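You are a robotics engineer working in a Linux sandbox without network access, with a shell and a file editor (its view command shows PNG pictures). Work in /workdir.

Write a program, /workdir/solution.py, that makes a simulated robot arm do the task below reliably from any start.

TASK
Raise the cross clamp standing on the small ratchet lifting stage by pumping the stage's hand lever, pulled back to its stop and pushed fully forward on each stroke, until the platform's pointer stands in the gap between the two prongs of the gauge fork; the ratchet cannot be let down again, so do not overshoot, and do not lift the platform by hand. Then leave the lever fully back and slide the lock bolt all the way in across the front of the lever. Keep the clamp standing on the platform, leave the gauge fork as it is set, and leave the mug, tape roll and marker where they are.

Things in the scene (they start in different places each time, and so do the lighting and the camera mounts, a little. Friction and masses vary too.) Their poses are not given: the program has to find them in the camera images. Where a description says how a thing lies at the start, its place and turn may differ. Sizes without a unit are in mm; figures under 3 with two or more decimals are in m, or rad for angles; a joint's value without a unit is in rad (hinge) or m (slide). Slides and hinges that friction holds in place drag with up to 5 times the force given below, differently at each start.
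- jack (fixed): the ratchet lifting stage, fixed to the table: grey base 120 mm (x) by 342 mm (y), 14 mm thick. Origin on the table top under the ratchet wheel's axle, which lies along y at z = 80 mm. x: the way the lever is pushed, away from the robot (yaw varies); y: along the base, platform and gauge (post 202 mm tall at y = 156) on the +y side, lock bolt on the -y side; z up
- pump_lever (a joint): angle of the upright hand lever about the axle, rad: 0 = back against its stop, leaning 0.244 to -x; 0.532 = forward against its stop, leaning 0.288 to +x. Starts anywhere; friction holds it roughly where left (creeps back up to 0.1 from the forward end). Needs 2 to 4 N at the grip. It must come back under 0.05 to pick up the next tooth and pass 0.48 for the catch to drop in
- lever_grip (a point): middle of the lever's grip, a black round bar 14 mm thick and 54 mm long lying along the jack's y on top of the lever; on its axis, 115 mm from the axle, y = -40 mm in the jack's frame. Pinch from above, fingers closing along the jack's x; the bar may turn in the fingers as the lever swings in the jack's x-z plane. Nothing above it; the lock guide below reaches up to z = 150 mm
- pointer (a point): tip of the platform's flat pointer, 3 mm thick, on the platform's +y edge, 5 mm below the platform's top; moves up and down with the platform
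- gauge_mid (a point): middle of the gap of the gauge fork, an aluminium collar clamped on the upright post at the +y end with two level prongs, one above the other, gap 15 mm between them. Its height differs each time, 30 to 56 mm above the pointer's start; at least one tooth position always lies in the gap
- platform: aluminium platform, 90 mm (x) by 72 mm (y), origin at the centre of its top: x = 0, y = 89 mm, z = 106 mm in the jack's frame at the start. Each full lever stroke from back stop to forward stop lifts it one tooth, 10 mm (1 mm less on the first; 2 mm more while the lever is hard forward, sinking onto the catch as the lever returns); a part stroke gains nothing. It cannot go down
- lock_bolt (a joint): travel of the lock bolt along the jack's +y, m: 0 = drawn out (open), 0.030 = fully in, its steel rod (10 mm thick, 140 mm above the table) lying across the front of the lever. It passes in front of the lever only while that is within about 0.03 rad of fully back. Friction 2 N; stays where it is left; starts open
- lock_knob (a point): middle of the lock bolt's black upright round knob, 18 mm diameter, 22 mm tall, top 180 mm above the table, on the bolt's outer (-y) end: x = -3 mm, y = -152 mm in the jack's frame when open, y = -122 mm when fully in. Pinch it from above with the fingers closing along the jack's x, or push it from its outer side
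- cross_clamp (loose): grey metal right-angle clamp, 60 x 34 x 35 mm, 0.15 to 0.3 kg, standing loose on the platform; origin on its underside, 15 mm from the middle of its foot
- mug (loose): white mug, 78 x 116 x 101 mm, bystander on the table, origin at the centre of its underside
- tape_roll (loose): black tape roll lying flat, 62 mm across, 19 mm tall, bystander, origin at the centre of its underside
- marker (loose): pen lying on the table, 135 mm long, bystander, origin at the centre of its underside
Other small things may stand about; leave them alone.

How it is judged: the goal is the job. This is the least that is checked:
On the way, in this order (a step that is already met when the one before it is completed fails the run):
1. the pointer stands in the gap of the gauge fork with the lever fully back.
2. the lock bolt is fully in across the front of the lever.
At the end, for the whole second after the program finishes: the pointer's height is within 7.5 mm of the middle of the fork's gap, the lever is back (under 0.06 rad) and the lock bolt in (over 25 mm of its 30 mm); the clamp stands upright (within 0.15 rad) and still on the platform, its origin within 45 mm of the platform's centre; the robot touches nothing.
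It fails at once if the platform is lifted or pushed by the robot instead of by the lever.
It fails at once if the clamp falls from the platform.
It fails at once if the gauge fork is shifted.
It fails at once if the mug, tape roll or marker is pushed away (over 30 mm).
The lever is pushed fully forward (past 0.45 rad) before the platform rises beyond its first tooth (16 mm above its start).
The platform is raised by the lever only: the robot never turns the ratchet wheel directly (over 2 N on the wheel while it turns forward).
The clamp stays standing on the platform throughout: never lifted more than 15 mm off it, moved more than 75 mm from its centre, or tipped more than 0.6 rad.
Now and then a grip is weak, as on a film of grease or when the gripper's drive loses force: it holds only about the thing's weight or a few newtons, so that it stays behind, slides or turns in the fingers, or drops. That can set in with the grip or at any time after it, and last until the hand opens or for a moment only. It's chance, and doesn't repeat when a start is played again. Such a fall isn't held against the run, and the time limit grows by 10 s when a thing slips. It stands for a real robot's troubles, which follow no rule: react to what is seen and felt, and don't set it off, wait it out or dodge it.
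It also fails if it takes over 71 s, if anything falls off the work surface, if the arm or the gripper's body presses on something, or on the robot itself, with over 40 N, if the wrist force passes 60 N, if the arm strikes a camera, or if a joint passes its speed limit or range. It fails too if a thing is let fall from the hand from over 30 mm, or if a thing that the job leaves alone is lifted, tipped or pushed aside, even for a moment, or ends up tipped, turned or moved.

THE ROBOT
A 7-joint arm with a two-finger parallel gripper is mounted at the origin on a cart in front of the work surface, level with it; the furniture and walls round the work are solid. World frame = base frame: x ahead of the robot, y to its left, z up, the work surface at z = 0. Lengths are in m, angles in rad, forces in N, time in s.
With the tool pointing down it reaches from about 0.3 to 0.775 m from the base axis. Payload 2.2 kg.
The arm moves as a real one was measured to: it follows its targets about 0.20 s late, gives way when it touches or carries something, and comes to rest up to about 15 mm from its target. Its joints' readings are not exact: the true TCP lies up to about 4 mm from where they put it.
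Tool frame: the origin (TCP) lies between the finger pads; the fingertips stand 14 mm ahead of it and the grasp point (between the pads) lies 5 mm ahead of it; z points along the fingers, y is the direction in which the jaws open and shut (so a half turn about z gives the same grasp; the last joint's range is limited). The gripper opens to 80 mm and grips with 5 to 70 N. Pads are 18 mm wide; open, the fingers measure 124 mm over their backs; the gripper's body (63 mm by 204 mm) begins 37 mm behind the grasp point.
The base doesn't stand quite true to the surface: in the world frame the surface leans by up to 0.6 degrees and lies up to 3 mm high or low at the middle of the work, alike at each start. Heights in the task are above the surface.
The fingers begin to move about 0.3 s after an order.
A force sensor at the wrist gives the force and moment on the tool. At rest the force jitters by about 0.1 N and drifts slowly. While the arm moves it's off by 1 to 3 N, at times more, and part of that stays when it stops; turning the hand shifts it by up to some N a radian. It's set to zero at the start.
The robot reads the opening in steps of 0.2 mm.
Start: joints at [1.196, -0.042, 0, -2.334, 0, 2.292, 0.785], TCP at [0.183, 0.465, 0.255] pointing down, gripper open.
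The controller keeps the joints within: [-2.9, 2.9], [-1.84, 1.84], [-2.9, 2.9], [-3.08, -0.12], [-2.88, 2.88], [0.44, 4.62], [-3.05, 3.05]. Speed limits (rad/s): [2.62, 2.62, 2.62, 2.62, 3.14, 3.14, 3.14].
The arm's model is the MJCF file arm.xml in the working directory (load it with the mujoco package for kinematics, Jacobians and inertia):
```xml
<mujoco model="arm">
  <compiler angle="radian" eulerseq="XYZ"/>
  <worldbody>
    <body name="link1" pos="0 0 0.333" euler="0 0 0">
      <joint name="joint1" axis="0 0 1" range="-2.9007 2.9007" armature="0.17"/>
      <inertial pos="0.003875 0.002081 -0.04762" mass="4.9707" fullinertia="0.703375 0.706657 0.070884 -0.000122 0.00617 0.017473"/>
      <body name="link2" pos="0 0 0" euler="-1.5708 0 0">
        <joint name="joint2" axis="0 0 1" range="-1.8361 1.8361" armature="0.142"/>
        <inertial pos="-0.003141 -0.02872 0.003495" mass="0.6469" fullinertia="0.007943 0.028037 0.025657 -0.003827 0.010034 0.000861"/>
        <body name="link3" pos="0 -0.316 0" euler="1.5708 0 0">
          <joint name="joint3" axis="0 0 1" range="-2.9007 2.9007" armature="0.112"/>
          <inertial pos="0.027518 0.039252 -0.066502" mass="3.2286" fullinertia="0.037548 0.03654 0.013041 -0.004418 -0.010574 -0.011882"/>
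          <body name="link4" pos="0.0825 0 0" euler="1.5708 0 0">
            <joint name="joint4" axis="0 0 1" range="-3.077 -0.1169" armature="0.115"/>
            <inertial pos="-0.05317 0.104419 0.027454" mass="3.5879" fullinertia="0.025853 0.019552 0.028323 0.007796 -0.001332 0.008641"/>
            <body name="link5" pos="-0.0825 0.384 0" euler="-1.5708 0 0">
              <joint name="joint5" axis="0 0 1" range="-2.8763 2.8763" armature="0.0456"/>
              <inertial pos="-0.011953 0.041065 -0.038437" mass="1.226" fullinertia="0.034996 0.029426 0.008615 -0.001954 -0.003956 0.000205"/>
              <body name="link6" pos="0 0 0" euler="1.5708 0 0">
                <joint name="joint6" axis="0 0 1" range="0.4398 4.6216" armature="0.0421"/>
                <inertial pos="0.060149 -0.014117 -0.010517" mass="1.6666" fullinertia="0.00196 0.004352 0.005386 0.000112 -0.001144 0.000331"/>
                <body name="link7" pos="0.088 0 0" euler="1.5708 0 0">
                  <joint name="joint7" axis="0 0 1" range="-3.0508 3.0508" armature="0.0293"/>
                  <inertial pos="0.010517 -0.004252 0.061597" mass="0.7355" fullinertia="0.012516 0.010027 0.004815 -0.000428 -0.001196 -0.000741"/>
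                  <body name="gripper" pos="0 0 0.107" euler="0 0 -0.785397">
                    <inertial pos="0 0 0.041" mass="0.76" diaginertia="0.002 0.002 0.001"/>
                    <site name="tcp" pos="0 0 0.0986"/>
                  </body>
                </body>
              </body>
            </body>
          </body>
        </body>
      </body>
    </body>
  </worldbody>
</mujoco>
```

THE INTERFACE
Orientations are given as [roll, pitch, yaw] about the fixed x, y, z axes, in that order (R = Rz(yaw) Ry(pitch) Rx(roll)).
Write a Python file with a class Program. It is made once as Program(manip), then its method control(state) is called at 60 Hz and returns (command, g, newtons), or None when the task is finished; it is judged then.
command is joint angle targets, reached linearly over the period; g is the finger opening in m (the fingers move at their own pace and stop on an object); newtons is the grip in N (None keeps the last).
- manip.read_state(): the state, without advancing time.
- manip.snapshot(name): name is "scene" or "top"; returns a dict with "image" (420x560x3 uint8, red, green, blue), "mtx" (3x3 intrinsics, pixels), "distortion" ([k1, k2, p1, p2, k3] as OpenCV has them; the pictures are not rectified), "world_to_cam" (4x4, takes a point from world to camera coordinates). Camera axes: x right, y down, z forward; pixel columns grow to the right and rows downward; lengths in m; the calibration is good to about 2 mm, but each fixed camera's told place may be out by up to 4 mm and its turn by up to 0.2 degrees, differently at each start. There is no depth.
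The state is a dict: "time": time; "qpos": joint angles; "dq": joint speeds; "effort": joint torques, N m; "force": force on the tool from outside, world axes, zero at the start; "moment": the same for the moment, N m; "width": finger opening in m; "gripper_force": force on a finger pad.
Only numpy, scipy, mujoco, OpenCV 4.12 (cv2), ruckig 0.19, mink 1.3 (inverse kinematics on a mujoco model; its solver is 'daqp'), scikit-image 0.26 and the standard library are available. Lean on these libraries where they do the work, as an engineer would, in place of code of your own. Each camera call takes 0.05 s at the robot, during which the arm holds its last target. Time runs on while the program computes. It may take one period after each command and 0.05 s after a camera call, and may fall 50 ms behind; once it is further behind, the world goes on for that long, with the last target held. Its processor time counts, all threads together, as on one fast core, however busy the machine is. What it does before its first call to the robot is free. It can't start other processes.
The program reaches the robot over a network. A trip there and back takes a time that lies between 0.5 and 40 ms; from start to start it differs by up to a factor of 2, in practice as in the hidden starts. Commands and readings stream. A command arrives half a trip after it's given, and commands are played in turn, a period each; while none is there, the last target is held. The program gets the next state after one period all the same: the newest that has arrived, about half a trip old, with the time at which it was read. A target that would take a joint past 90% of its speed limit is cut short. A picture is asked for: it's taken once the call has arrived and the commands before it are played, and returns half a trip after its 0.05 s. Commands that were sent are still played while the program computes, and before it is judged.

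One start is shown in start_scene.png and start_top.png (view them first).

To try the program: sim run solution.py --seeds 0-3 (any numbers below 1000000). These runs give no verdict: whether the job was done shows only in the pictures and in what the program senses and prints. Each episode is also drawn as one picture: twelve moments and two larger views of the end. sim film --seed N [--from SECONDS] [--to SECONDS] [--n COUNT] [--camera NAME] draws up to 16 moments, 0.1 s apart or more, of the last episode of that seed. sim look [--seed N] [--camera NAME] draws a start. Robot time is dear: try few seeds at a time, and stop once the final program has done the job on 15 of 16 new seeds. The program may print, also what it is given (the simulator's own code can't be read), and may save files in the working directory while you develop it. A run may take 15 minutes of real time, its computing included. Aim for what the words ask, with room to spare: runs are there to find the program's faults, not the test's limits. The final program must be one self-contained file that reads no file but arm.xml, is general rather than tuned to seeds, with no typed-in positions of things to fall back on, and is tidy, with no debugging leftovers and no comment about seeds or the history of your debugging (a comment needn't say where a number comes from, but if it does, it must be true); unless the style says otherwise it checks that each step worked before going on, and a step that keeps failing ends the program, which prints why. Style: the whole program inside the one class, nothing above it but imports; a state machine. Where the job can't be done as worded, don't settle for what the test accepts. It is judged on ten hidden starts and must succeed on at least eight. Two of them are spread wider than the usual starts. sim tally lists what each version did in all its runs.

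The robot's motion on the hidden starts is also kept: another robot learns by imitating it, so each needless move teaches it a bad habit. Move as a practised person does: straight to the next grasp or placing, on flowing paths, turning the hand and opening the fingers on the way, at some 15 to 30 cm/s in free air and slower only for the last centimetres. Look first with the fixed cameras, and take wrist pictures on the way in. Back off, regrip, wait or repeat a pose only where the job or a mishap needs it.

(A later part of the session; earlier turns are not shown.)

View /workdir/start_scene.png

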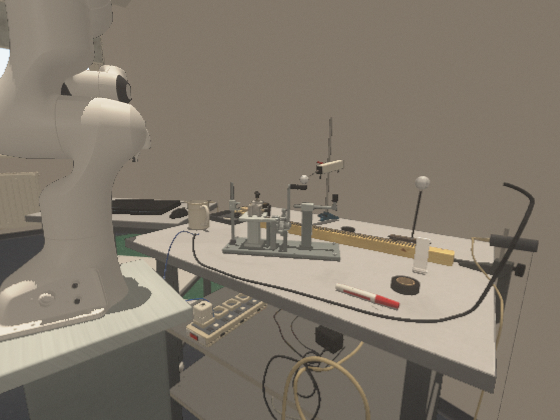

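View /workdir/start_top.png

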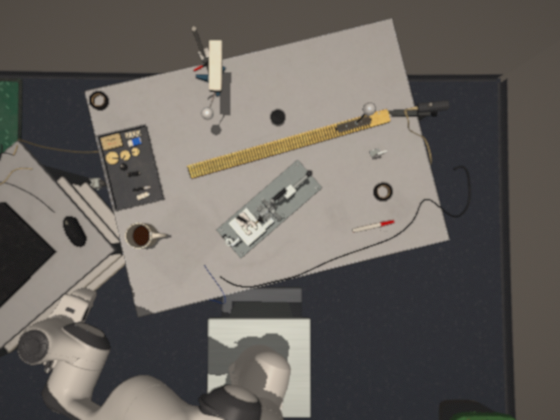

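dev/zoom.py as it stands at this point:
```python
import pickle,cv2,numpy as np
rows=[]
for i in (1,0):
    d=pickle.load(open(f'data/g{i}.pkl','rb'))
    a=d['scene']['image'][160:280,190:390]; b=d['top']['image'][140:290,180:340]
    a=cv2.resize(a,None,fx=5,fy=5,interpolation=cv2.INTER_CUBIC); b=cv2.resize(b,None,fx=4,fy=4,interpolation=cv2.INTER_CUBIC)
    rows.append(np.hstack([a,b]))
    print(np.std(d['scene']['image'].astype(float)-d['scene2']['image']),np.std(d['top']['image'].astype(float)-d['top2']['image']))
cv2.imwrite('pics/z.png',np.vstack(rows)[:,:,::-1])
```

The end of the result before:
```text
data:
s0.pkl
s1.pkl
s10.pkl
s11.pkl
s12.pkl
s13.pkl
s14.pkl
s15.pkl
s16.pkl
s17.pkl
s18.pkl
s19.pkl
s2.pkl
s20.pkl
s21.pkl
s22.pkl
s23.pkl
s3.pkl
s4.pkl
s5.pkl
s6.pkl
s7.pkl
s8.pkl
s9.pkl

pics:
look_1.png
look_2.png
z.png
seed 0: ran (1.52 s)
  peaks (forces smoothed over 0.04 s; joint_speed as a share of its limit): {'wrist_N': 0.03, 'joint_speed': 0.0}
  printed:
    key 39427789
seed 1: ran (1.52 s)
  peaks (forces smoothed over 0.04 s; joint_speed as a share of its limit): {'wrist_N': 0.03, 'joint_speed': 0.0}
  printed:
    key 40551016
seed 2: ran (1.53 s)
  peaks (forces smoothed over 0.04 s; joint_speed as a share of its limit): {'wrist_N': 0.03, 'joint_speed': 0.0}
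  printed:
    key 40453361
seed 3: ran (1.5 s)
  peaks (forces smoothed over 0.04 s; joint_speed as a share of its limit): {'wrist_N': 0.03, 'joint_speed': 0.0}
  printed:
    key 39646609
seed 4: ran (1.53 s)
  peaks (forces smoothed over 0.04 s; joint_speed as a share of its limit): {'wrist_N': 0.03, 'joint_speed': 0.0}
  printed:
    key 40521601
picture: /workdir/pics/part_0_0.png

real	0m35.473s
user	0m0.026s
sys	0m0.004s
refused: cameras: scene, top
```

```bash
cd /workdir; cat > dev/zoom.py <<'E'
import pickle,cv2,numpy as np
A=[];B=[]
for i in range(24):
    d=pickle.load(open(f'data/s{i}.pkl','rb'))
    a=d['scene']['image'][160:290,180:380]; b=d['top']['image'][110:310,170:370]
    a=cv2.resize(a,None,fx=2,fy=2,interpolation=cv2.INTER_CUBIC); b=cv2.resize(b,None,fx=1.5,fy=1.5,interpolation=cv2.INTER_CUBIC)
    for x in (a,b): cv2.putText(x,str(i),(5,20),0,.7,(255,0,0),2)
    A.append(a);B.append(b)
cv2.imwrite('pics/z.png',np.vstack([np.hstack(A[i:i+4]) for i in range(0,24,4)])[:,:,::-1])
cv2.imwrite('pics/z2.png',np.vstack([np.hstack(B[i:i+6]) for i in range(0,24,6)])[:,:,::-1])
E
python dev/zoom.py
```

View /workdir/pics/z.png

View /workdir/pics/z2.png

View /workdir/pics/part_0_0.png

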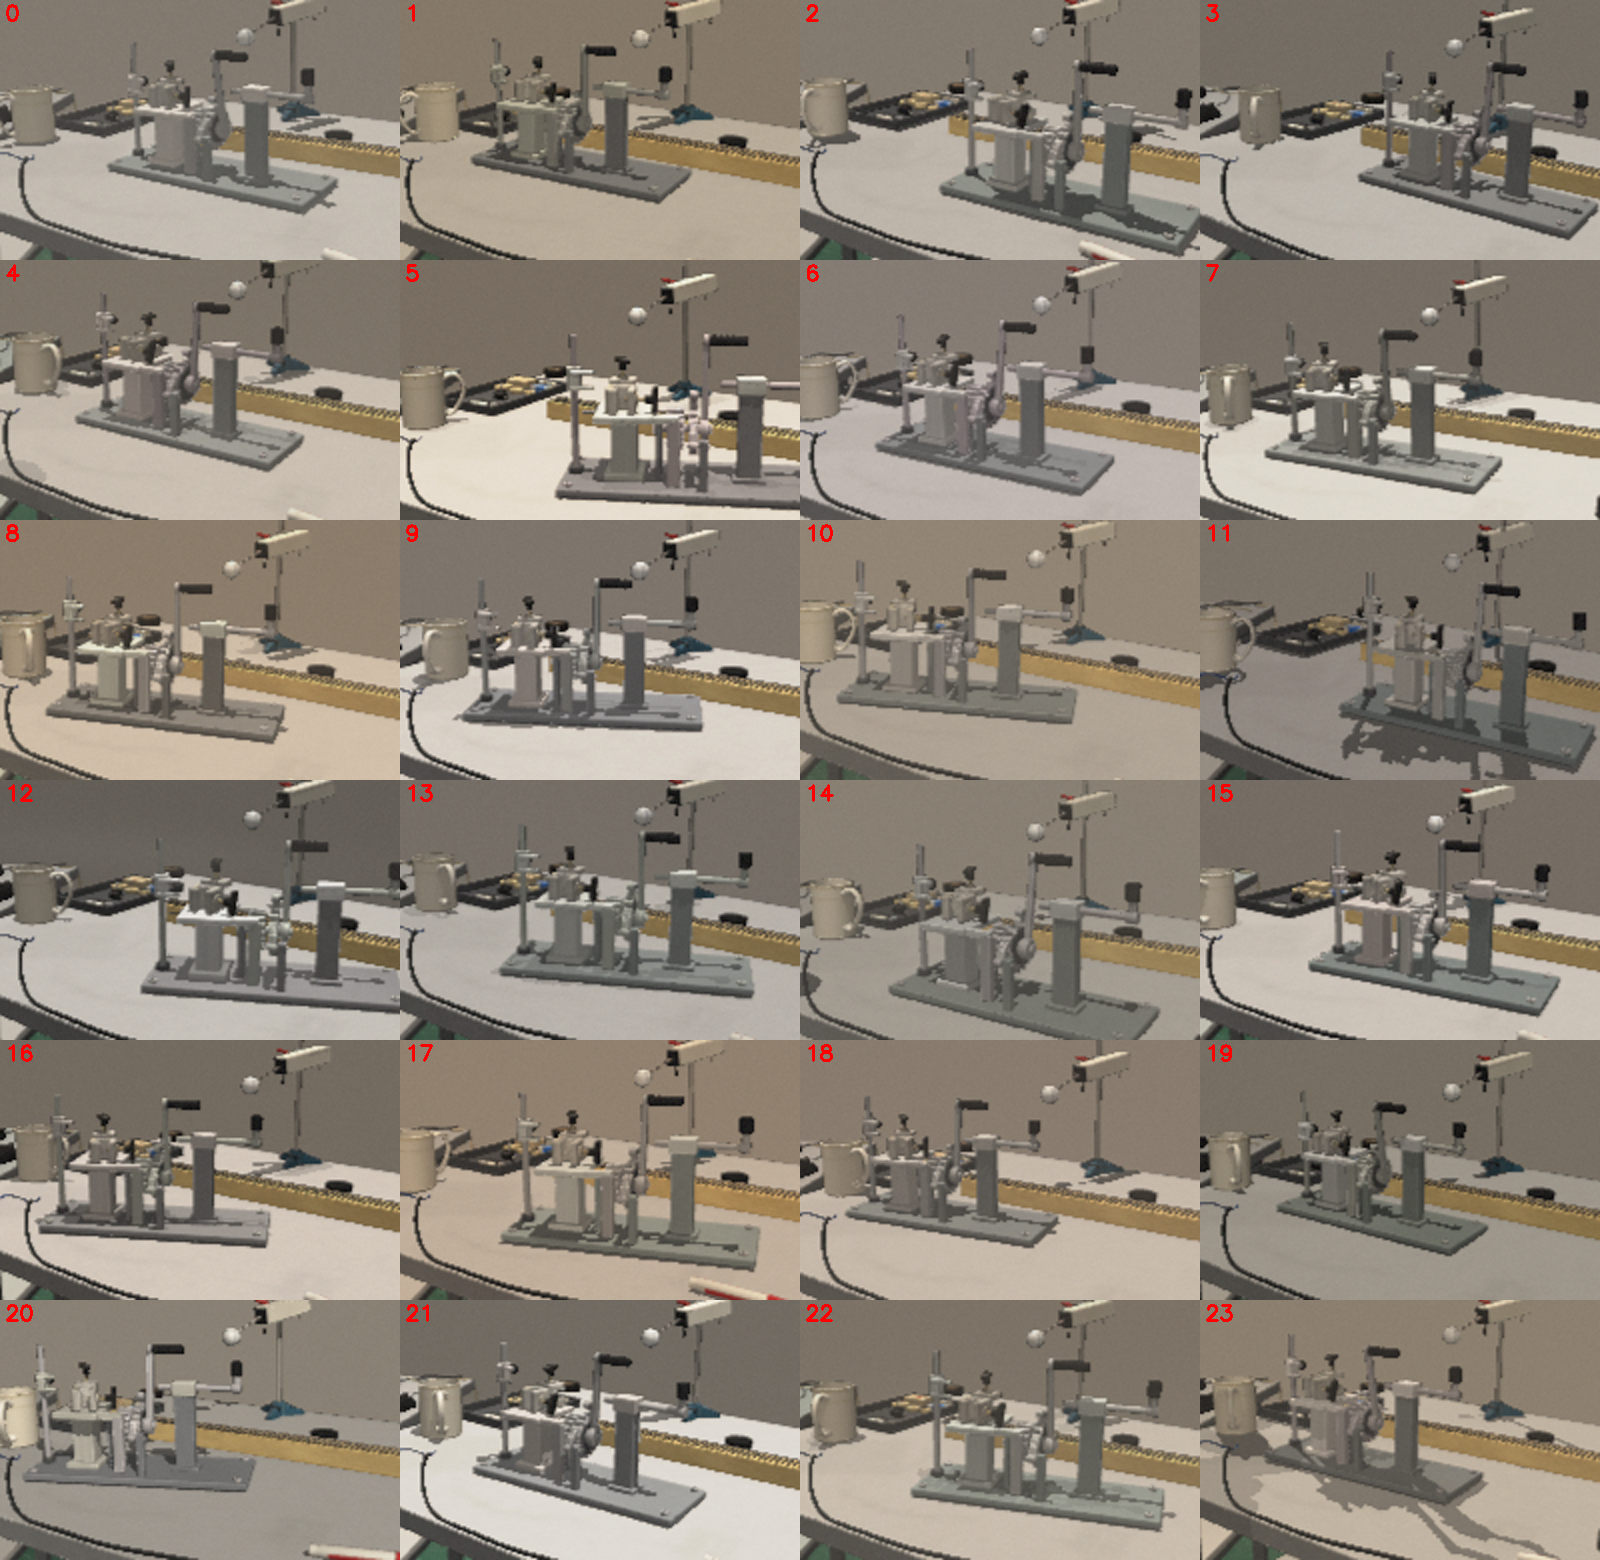

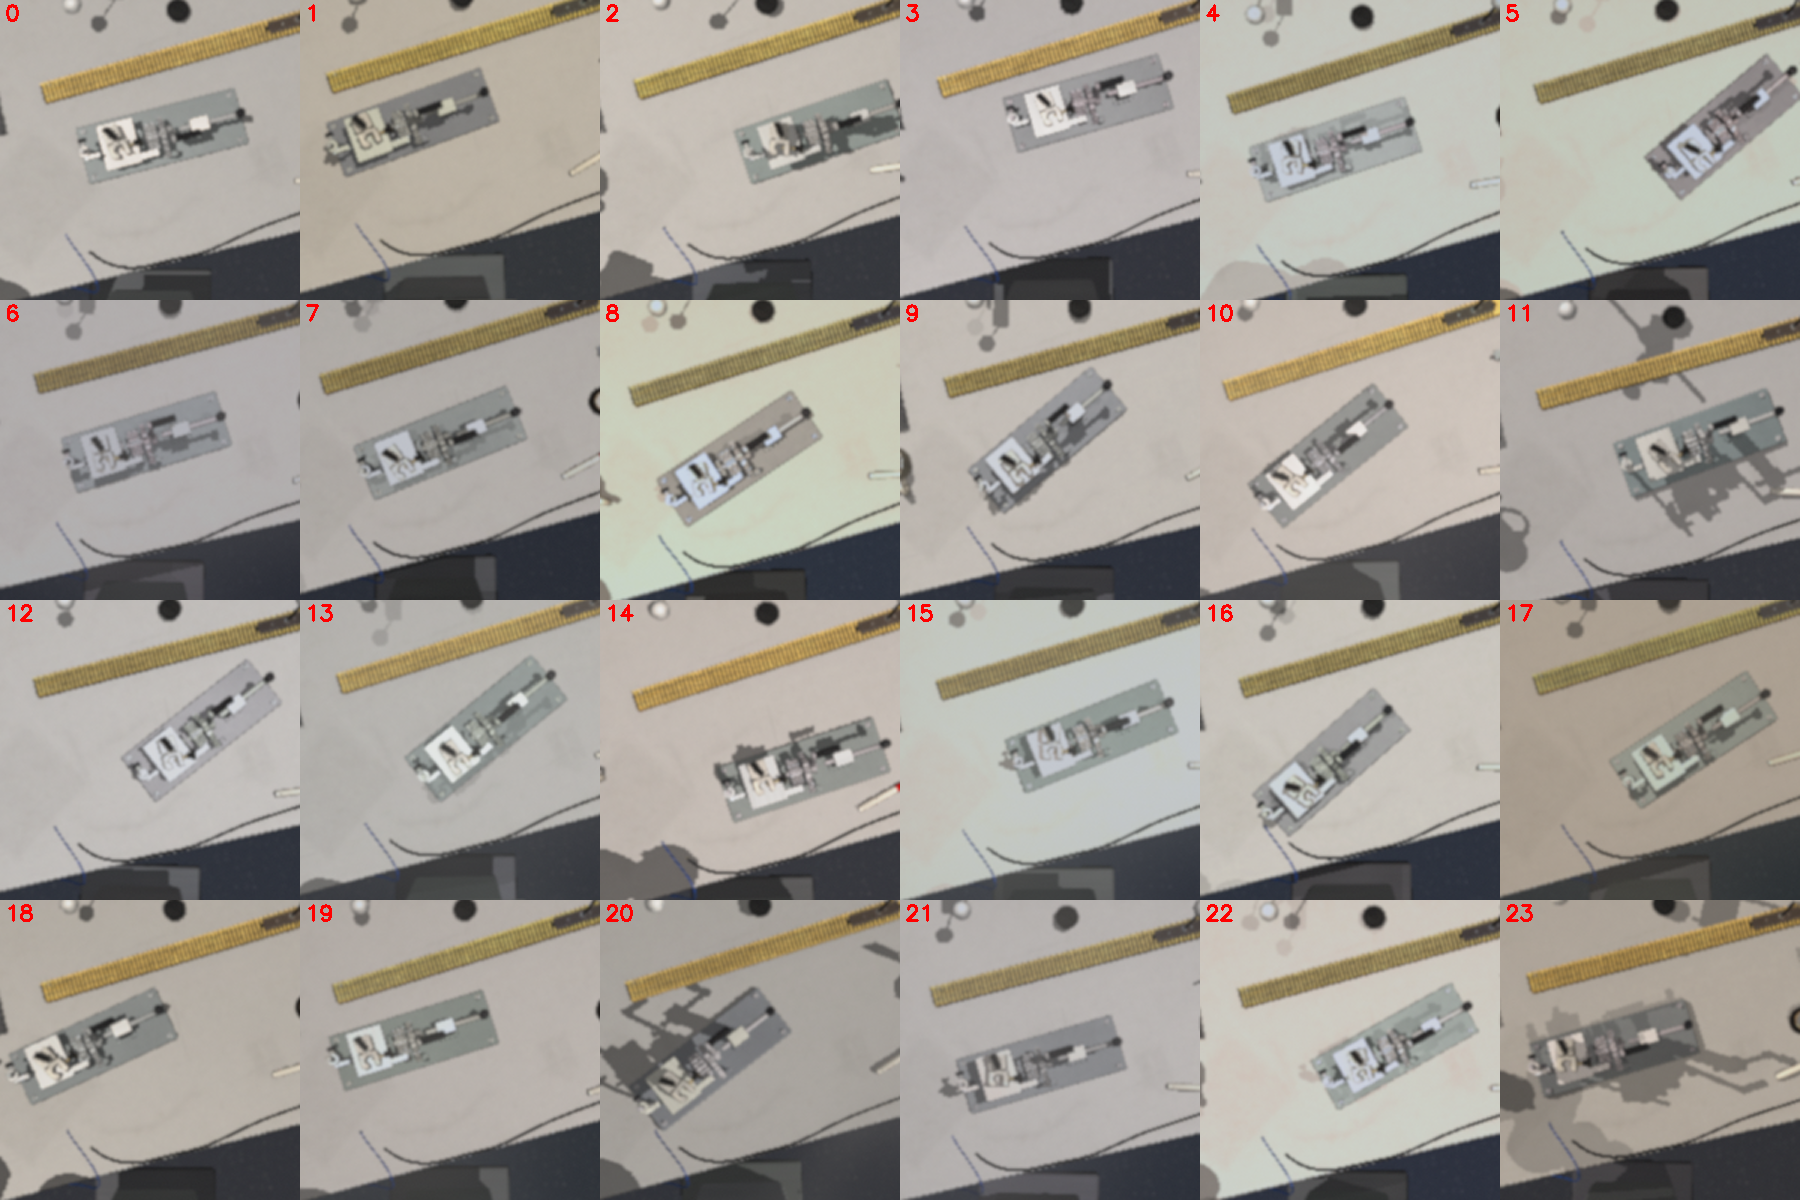

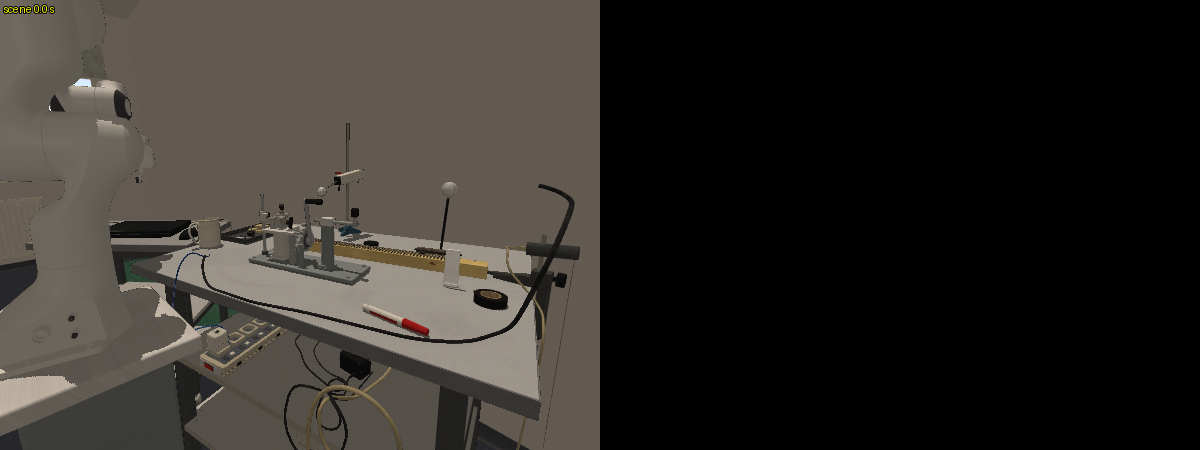

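```bash
cd /workdir; python - <<'E'
import pickle,cv2,numpy as np
A=[]
for i,(x,y) in ((5,(250,180)),(12,(245,180))):
    d=pickle.load(open(f'data/s{i}.pkl','rb'))
    a=((d['scene']['image'].astype(float)+d['scene2']['image'])/2)[y:y+110,x:x+160]
    a=np.clip((a-20)*1.25,0,255).astype(np.uint8)
    A.append(cv2.resize(a,None,fx=9,fy=9,interpolation=cv2.INTER_NEAREST))
cv2.imwrite('pics/z.png',np.vstack(A)[:,:,::-1])
E
```

View /workdir/pics/z.png

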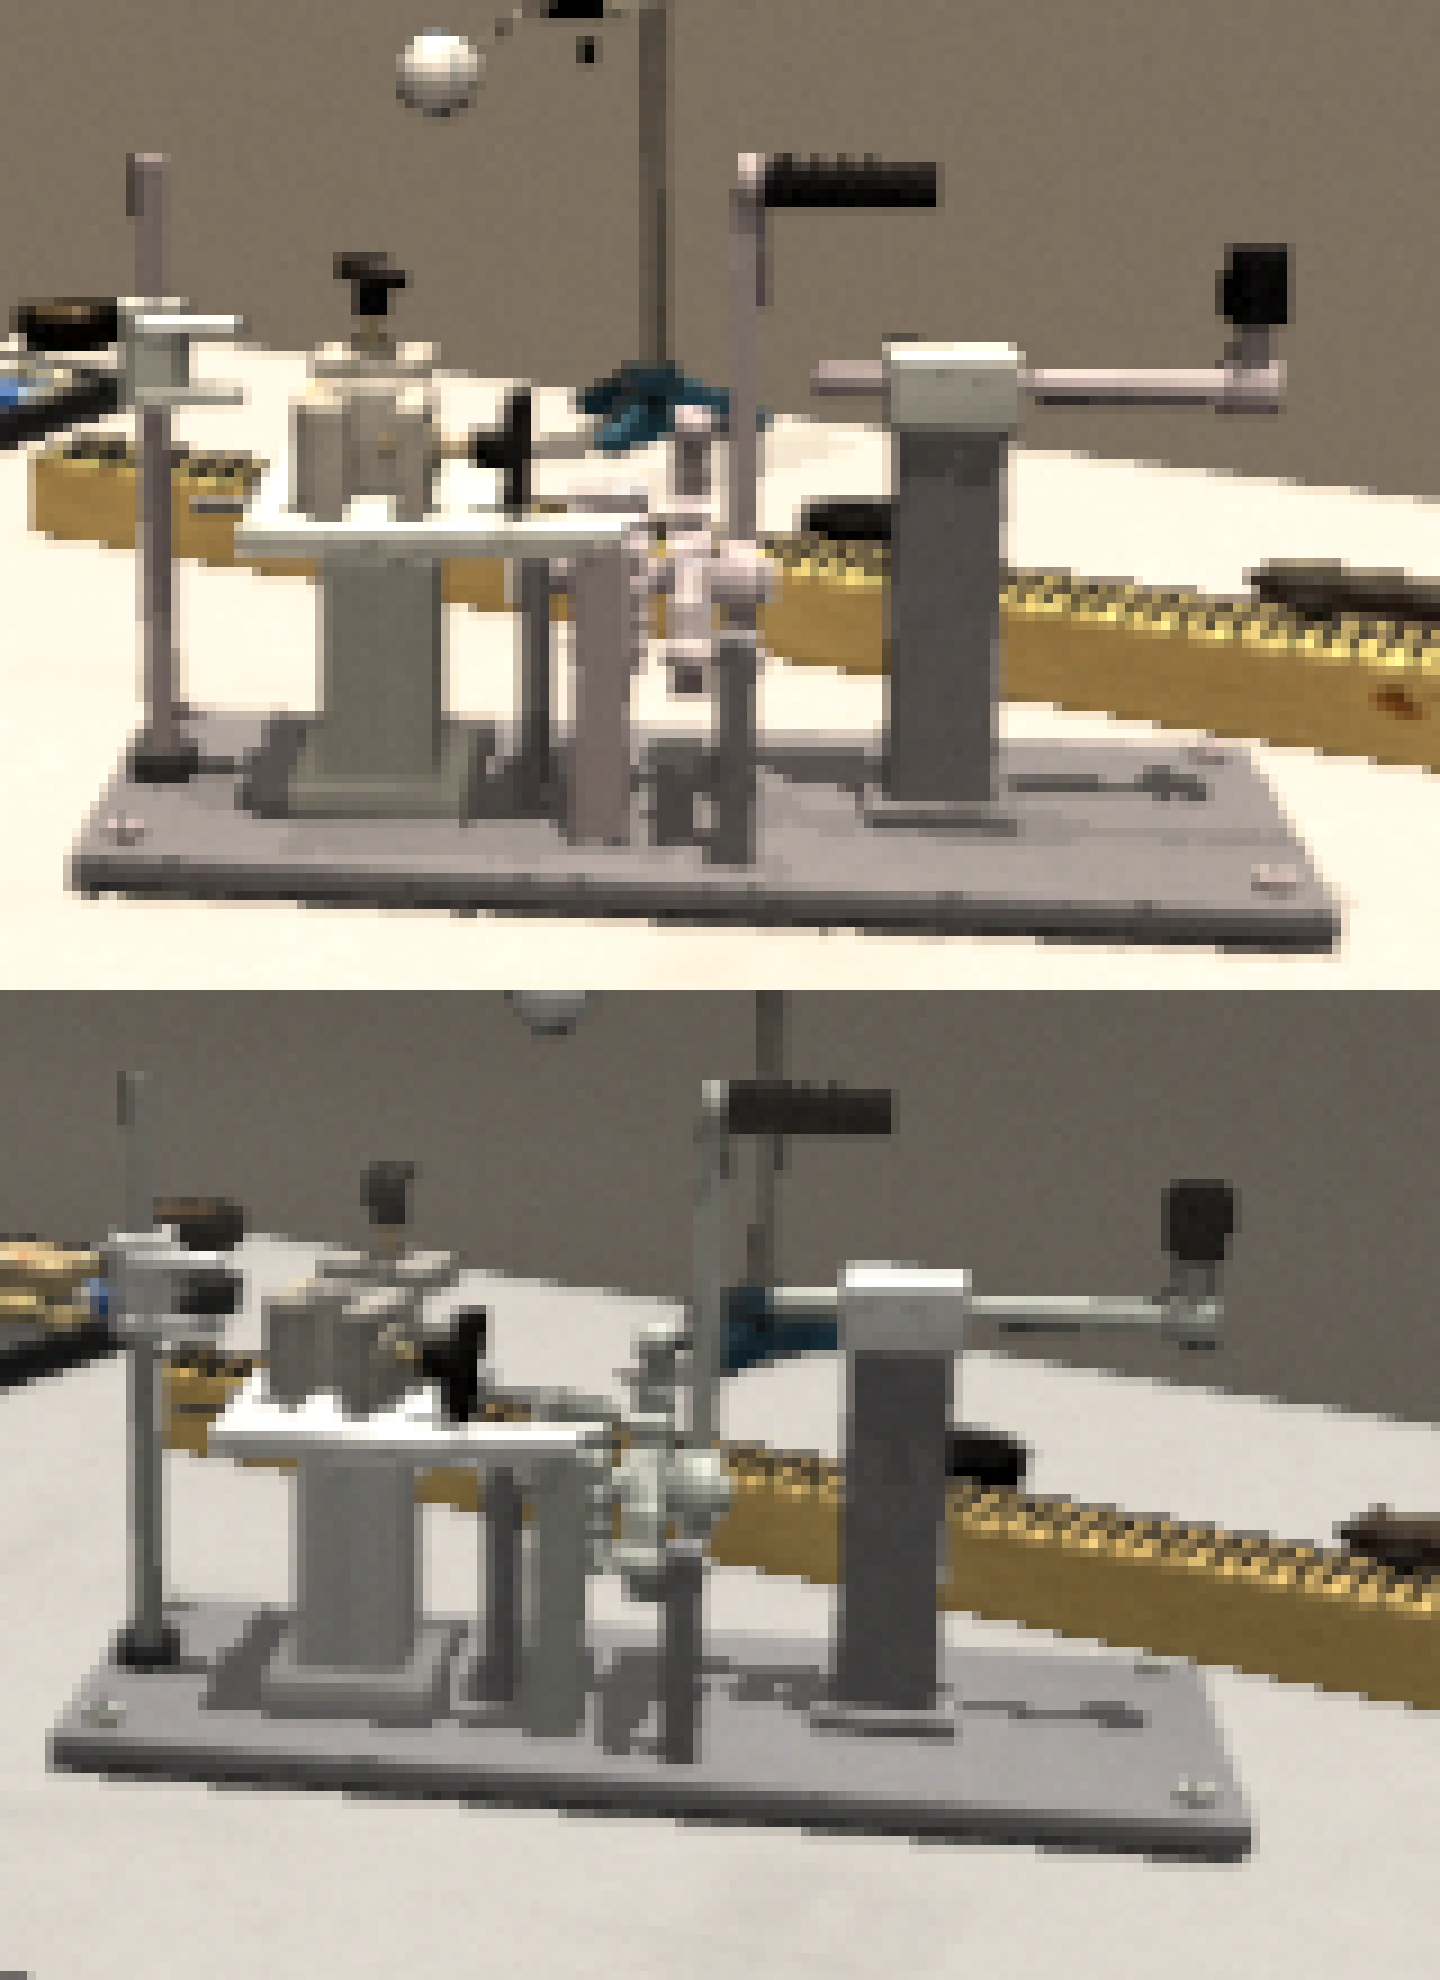

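```bash
cd /workdir; cat > dev/common.py <<'E'
import pickle,cv2,numpy as np
from scipy.ndimage import map_coordinates
def load(i): return pickle.load(open(f'data/s{i}.pkl','rb'))
def proj(c,P):
    T=c['world_to_cam'];p=P@T[:3,:3].T+T[:3,3];u=p[...,:2]/p[...,2:]
    r2=(u**2).sum(-1,keepdims=True);u=u*(1+c['distortion'][0]*r2+c['distortion'][1]*r2**2)
    K=c['mtx'];return u*[K[0,0],K[1,1]]+K[:2,2]
def eye(c):
    T=c['world_to_cam'];return -T[:3,:3].T@T[:3,3]
def back(c,uv,z):
    n=cv2.undistortPoints(np.asarray(uv,float).reshape(-1,1,2),c['mtx'],c['distortion']).reshape(-1,2)
    d=np.c_[n,np.ones(len(n))]@c['world_to_cam'][:3,:3];e=eye(c)
    return e+d*((z-e[2])/d[:,2])[:,None]
def Rz(a):
    c,s=np.cos(a),np.sin(a);return np.array([[c,-s,0],[s,c,0],[0,0,1]])
def samp(im,uv):
    sh=uv.shape[:-1];u=uv.reshape(-1,2)
    if im.ndim==2: return map_coordinates(im,[u[:,1],u[:,0]],order=1,mode='nearest').reshape(sh)
    return np.stack([samp(im[...,k],uv) for k in range(im.shape[2])],-1)
E
cat > dev/p0.py <<'E'
import sys;sys.path.insert(0,'dev')
from common import *
from scipy.optimize import minimize
from skimage.feature import peak_local_max
def rect(x0,x1,y0,y1,z):
    P=[];N=[]
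    for y in np.linspace(y0,y1,30): P+=[[x0,y,z],[x1,y,z]];N+=[[-1,0,0],[1,0,0]]
    for x in np.linspace(x0,x1,12): P+=[[x,y0,z],[x,y1,z]];N+=[[0,-1,0],[0,1,0]]
    return np.array(P),np.array(N)
out={}
for i in range(24):
    d=load(i);c=d['top'];L=np.log(c['image'].astype(np.float32).mean(2)+10)
    b=cv2.GaussianBlur(L,(0,0),4)-cv2.GaussianBlur(L,(0,0),1.8)
    pk=peak_local_max(b,3,num_peaks=150)[:,::-1]
    K=back(c,pk,.178);K=K[(K[:,0]>.25)&(K[:,0]<.8)&(abs(K[:,1])<.4)]
    P,N=rect(-.06,.06,-.171,.171,.012)
    def sc(o,a,w):
        R=Rz(a);W=o[...,None,:]+P@R.T;n=N@R.T*w
        return np.clip(samp(L,proj(c,W+n))-samp(L,proj(c,W-n)),-.15,.15).mean(-1)
    best=[]
    for a in np.radians(np.arange(-20,70,2)):
        o=K-Rz(a)@[-.003,-.152,.178];s=sc(o,a,.01);j=s.argmax();best.append((s[j],a,o[j],K[j]))
    s,a,o,k=max(best,key=lambda t:t[0])
    p=np.r_[o[:2]*100,a*10]
    for w in (.006,.003):
        p=minimize(lambda p:-sc(np.r_[p[:2]/100,0],p[2]/10,w),p,method='Nelder-Mead',options=dict(initial_simplex=p+np.r_[np.zeros((1,3)),np.eye(3)*.3])).x
    o=np.r_[p[:2]/100,0];a=p[2]/10
    print(i,round(s,3),o.round(3),np.degrees(a).round(1),((k-o)@Rz(a)*1000).round(1))
    out[i]=(o,a)
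pickle.dump(out,open('dev/p0.pkl','wb'))
ims=[]
for z in (.014,.106,.15):
    X,Y=np.meshgrid(np.arange(.09,-.09,-.0005),np.arange(.2,-.2,-.0005),indexing='ij');G=np.stack([X,Y,X*0+z],-1)
    im=np.mean([samp(load(i)['top']['image'].astype(float),proj(load(i)['top'],G@Rz(a).T+o)) for i,(o,a) in out.items()],0)
    im=cv2.resize(np.clip((im-40)*1.5,0,255).astype(np.uint8),None,fx=1.5,fy=1.5)
    for t in range(0,1200,60): im[::6,t]=(255,0,0)
    for t in range(30,540,60): im[t,::6]=(255,0,0)
    ims.append(im)
cv2.imwrite('pics/z.png',np.vstack(ims)[:,:,::-1])
E
python dev/p0.py; MUJOCO_GL=osmesa python -c "
import mujoco;print(mujoco.__version__);m=mujoco.MjModel.from_xml_path('arm.xml');r=mujoco.Renderer(m)" 2>&1 | tail -2; pip list 2>/dev/null
```

View /workdir/pics/z.png

```text
0 0.103 [ 0.527 -0.026  0.   ] 14.6 [  -5.1 -148.1  178. ]
1 0.129 [0.525 0.056 0.   ] 18.8 [  -5.3 -146.9  178. ]
2 0.124 [ 0.516 -0.16   0.   ] 16.8 [  -5.1 -143.7  178. ]
3 0.113 [ 0.574 -0.092  0.   ] 15.2 [  -4.2 -150.4  178. ]
4 0.131 [0.506 0.009 0.   ] 16.4 [  -3.6 -147.9  178. ]
5 0.137 [ 0.534 -0.172  0.   ] 39.2 [  -4.5 -148.4  178. ]
6 0.135 [ 0.493 -0.014  0.   ] 18.3 [  -3.8 -150.5  178. ]
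7 0.14 [ 0.489 -0.018  0.   ] 20.8 [  -4.4 -148.   178. ]
8 0.136 [0.475 0.    0.   ] 32.0 [  -6.1 -149.4  178. ]
9 0.123 [0.51 0.01 0.  ] 40.5 [  -5.  -146.5  178. ]
10 0.125 [0.469 0.014 0.   ] 37.6 [  -3.8 -150.4  178. ]
11 0.108 [ 0.518 -0.114  0.   ] 20.2 [  -2.6 -145.1  178. ]
12 0.098 [ 0.531 -0.127  0.   ] 39.6 [  -4.  -150.3  178. ]
13 0.107 [ 0.515 -0.081  0.   ] 38.1 [  -5.6 -147.7  178. ]
14 0.12 [ 0.458 -0.117  0.   ] 16.7 [  -4.4 -151.3  178. ]
15 0.131 [ 0.51 -0.09  0.  ] 21.5 [  -3.2 -146.4  178. ]
16 0.13 [0.452 0.029 0.   ] 41.1 [  -5.1 -147.   178. ]
17 0.111 [ 0.488 -0.101  0.   ] 31.9 [  -1.8 -146.1  178. ]
18 0.125 [0.498 0.123 0.   ] 24.3 [  -7.2 -153.   178. ]
19 0.135 [0.512 0.063 0.   ] 16.0 [  -6.2 -147.   178. ]
20 0.118 [0.465 0.052 0.   ] 37.1 [  -6.7 -151.1  178. ]
21 0.14 [ 0.478 -0.004  0.   ] 17.5 [  -5.3 -151.6  178. ]
22 0.127 [ 0.513 -0.105  0.   ] 29.7 [  -3.1 -146.4  178. ]
23 0.116 [0.481 0.036 0.   ] 18.0 [  -6.8 -147.1  178. ]
                                        ^^^^^^^^^^^^^^^^
AttributeError: 'NoneType' object has no attribute 'glGetError'
```

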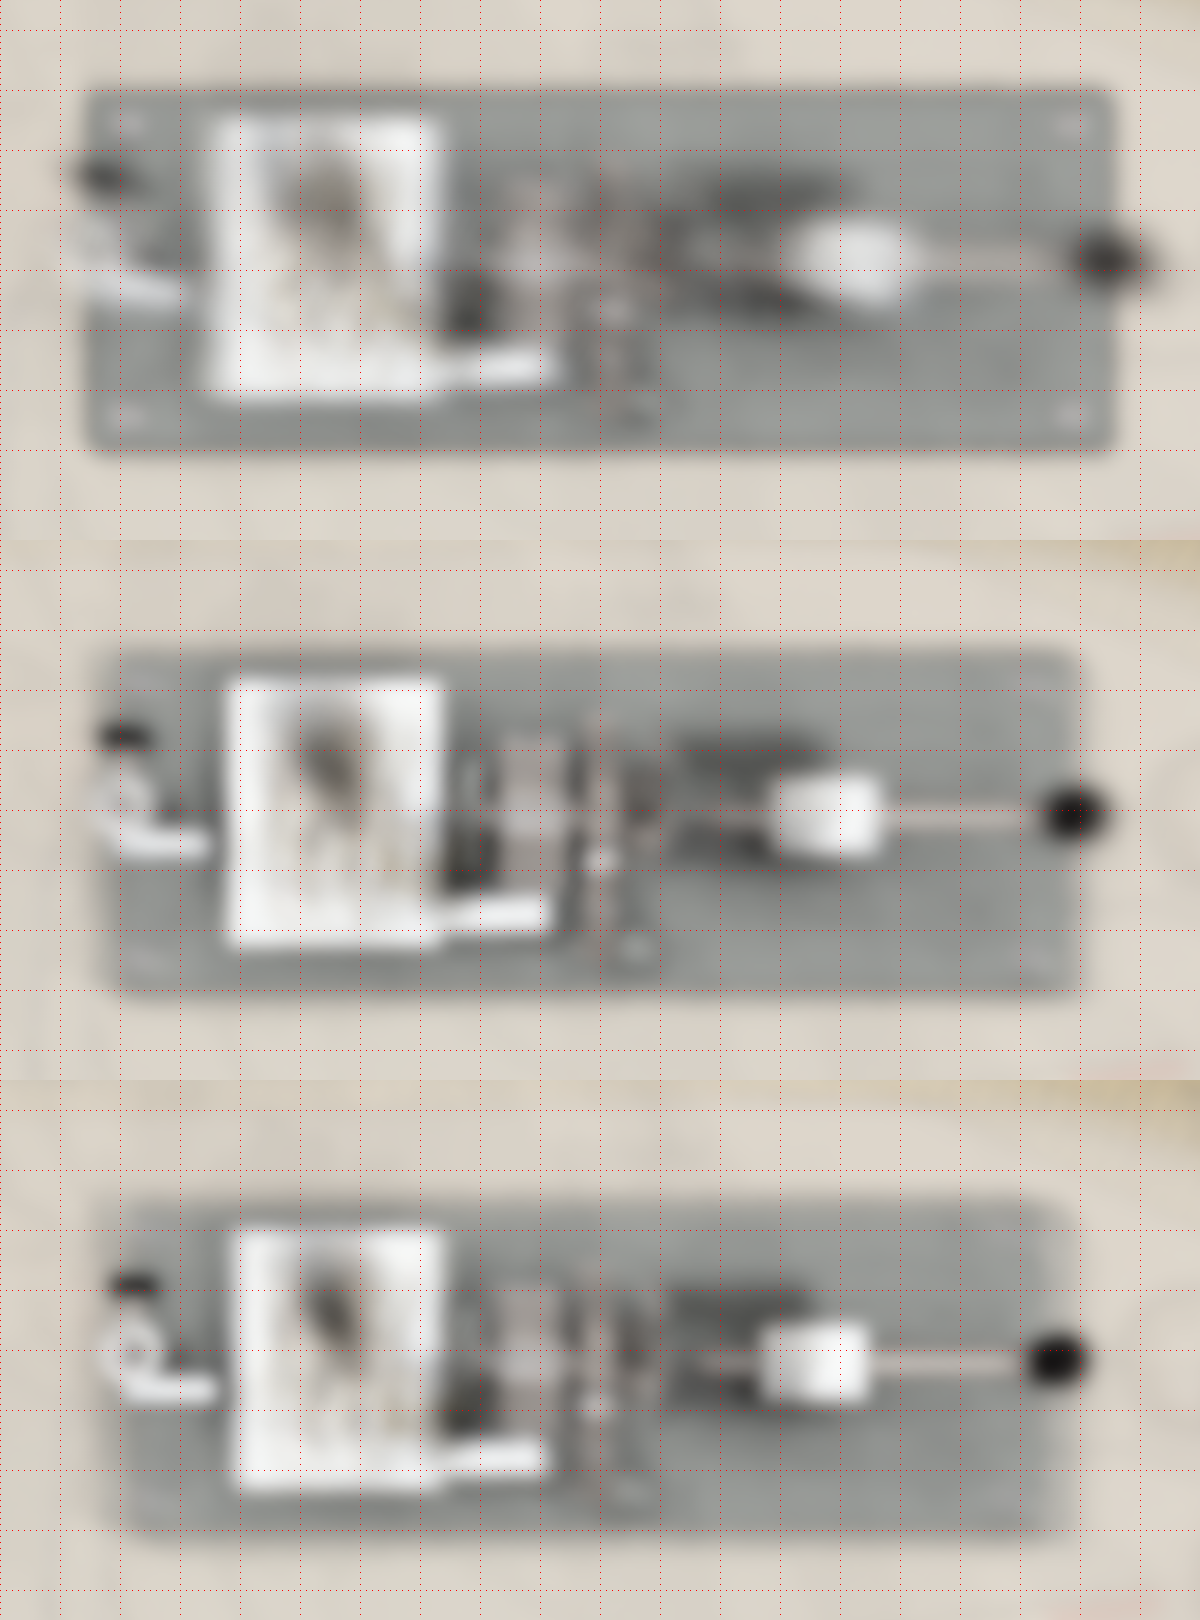

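```bash
cd /workdir; cat > dev/p1.py <<'E'
import sys;sys.path.insert(0,'dev')
from common import *
from scipy.optimize import minimize
P0=pickle.load(open('dev/p0.pkl','rb'))
# congeal: per-view image shift so that plane-rectified gradient images agree
Y,Z=np.meshgrid(np.arange(.19,-.19,-.002),np.arange(.215,-.02,-.002));G=np.stack([Y*0-.005,Y,Z],-1)
D={i:load(i) for i in P0};L={i:np.log((D[i]['scene']['image'].astype(float)+D[i]['scene2']['image']).mean(2)/2+15) for i in P0}
H={i:np.clip(cv2.GaussianBlur(L[i],(0,0),.6)-cv2.GaussianBlur(L[i],(0,0),2.5),-.25,.25) for i in P0}
S={i:np.zeros(4) for i in P0}
def uv(i,s,G): 
    o,a=P0[i];u=proj(D[i]['scene'],G@Rz(a).T+o);c=proj(D[i]['scene'],o+[0,0,.1]);d=u-c
    return u+s[:2]+d*s[2]/70+d[...,::-1]*[-1,1]*s[3]/70
for it in range(4):
    M=np.mean([samp(H[i],uv(i,S[i],G)) for i in P0],0)
    for i in P0:
        S[i]=minimize(lambda s:-(samp(H[i],uv(i,s,G))*M).sum()/(M*M).sum()+.01*(s[2:]**2).sum(),S[i],method='Nelder-Mead',options=dict(initial_simplex=S[i]+np.r_[np.zeros((1,4)),np.eye(4)],xatol=.03,fatol=1e-3)).x
    m=np.mean(list(S.values()),0)
    for i in S:S[i]-=m
print(np.round(list(S.values()),1))
ims=[]
for x in (0,-.045):
    Y,Z=np.meshgrid(np.arange(.2,-.2,-.00025),np.arange(.22,-.02,-.00025));G=np.stack([Y*0+x,Y,Z],-1)
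    im=np.mean([samp(D[i]['scene']['image'].astype(float),uv(i,S[i],G)) for i in P0],0)
    im=np.clip((im-40)*1.6,0,255).astype(np.uint8)
    for t in range(0,1600,80): im[::6,t]=(255,0,0);cv2.putText(im,str(200-t//4),(t,12),0,.4,(255,255,0))
    for t in range(0,960,80): im[t,::6]=(255,0,0);cv2.putText(im,str(220-t//4),(0,t),0,.4,(255,255,0))
    ims.append(im)
cv2.imwrite('pics/z.png',np.vstack(ims)[:,:,::-1])
E
python dev/p1.py
```

View /workdir/pics/z.png

```text
[[-0.4 -0.5 -0.   0.5]
 [ 1.9  0.2  0.2  0.1]
 [-2.7  1.1  0.8  0.2]
 [-1.3 -0.3 -0.1 -0. ]
 [ 0.6 -0.1  0.7 -0.3]
 [ 1.2 -0.2 -0.7 -0.2]
 [-1.1 -0.6  0.8  0. ]
 [-0.9  0.8 -0.3  0.2]
 [ 0.5 -0.4 -0.4 -0.2]
 [-1.6 -0.9 -0.1 -0.1]
 [ 1.  -1.  -0.9 -0. ]
 [ 0.1  0.7  0.6 -0.5]
 [ 1.8  0.5  0.  -0.1]
 [-1.  -0.4 -0.6 -0.1]
 [ 0.3  0.   1.2  0.4]
 [ 2.1  0.1 -0.3  0.4]
 [ 0.3 -0.3 -1.4 -0.1]
 [ 0.8 -0.3  0.2 -0.3]
 [ 1.7  0.6  0.1  0.2]
 [-1.1  1.7 -0.   0. ]
 [ 0.1 -0.7 -0.6 -0.1]
 [ 0.1 -1.2  1.5  0. ]
 [-0.6  1.2 -0.6  0.1]
 [-2.   0.  -0.3 -0.1]]
```

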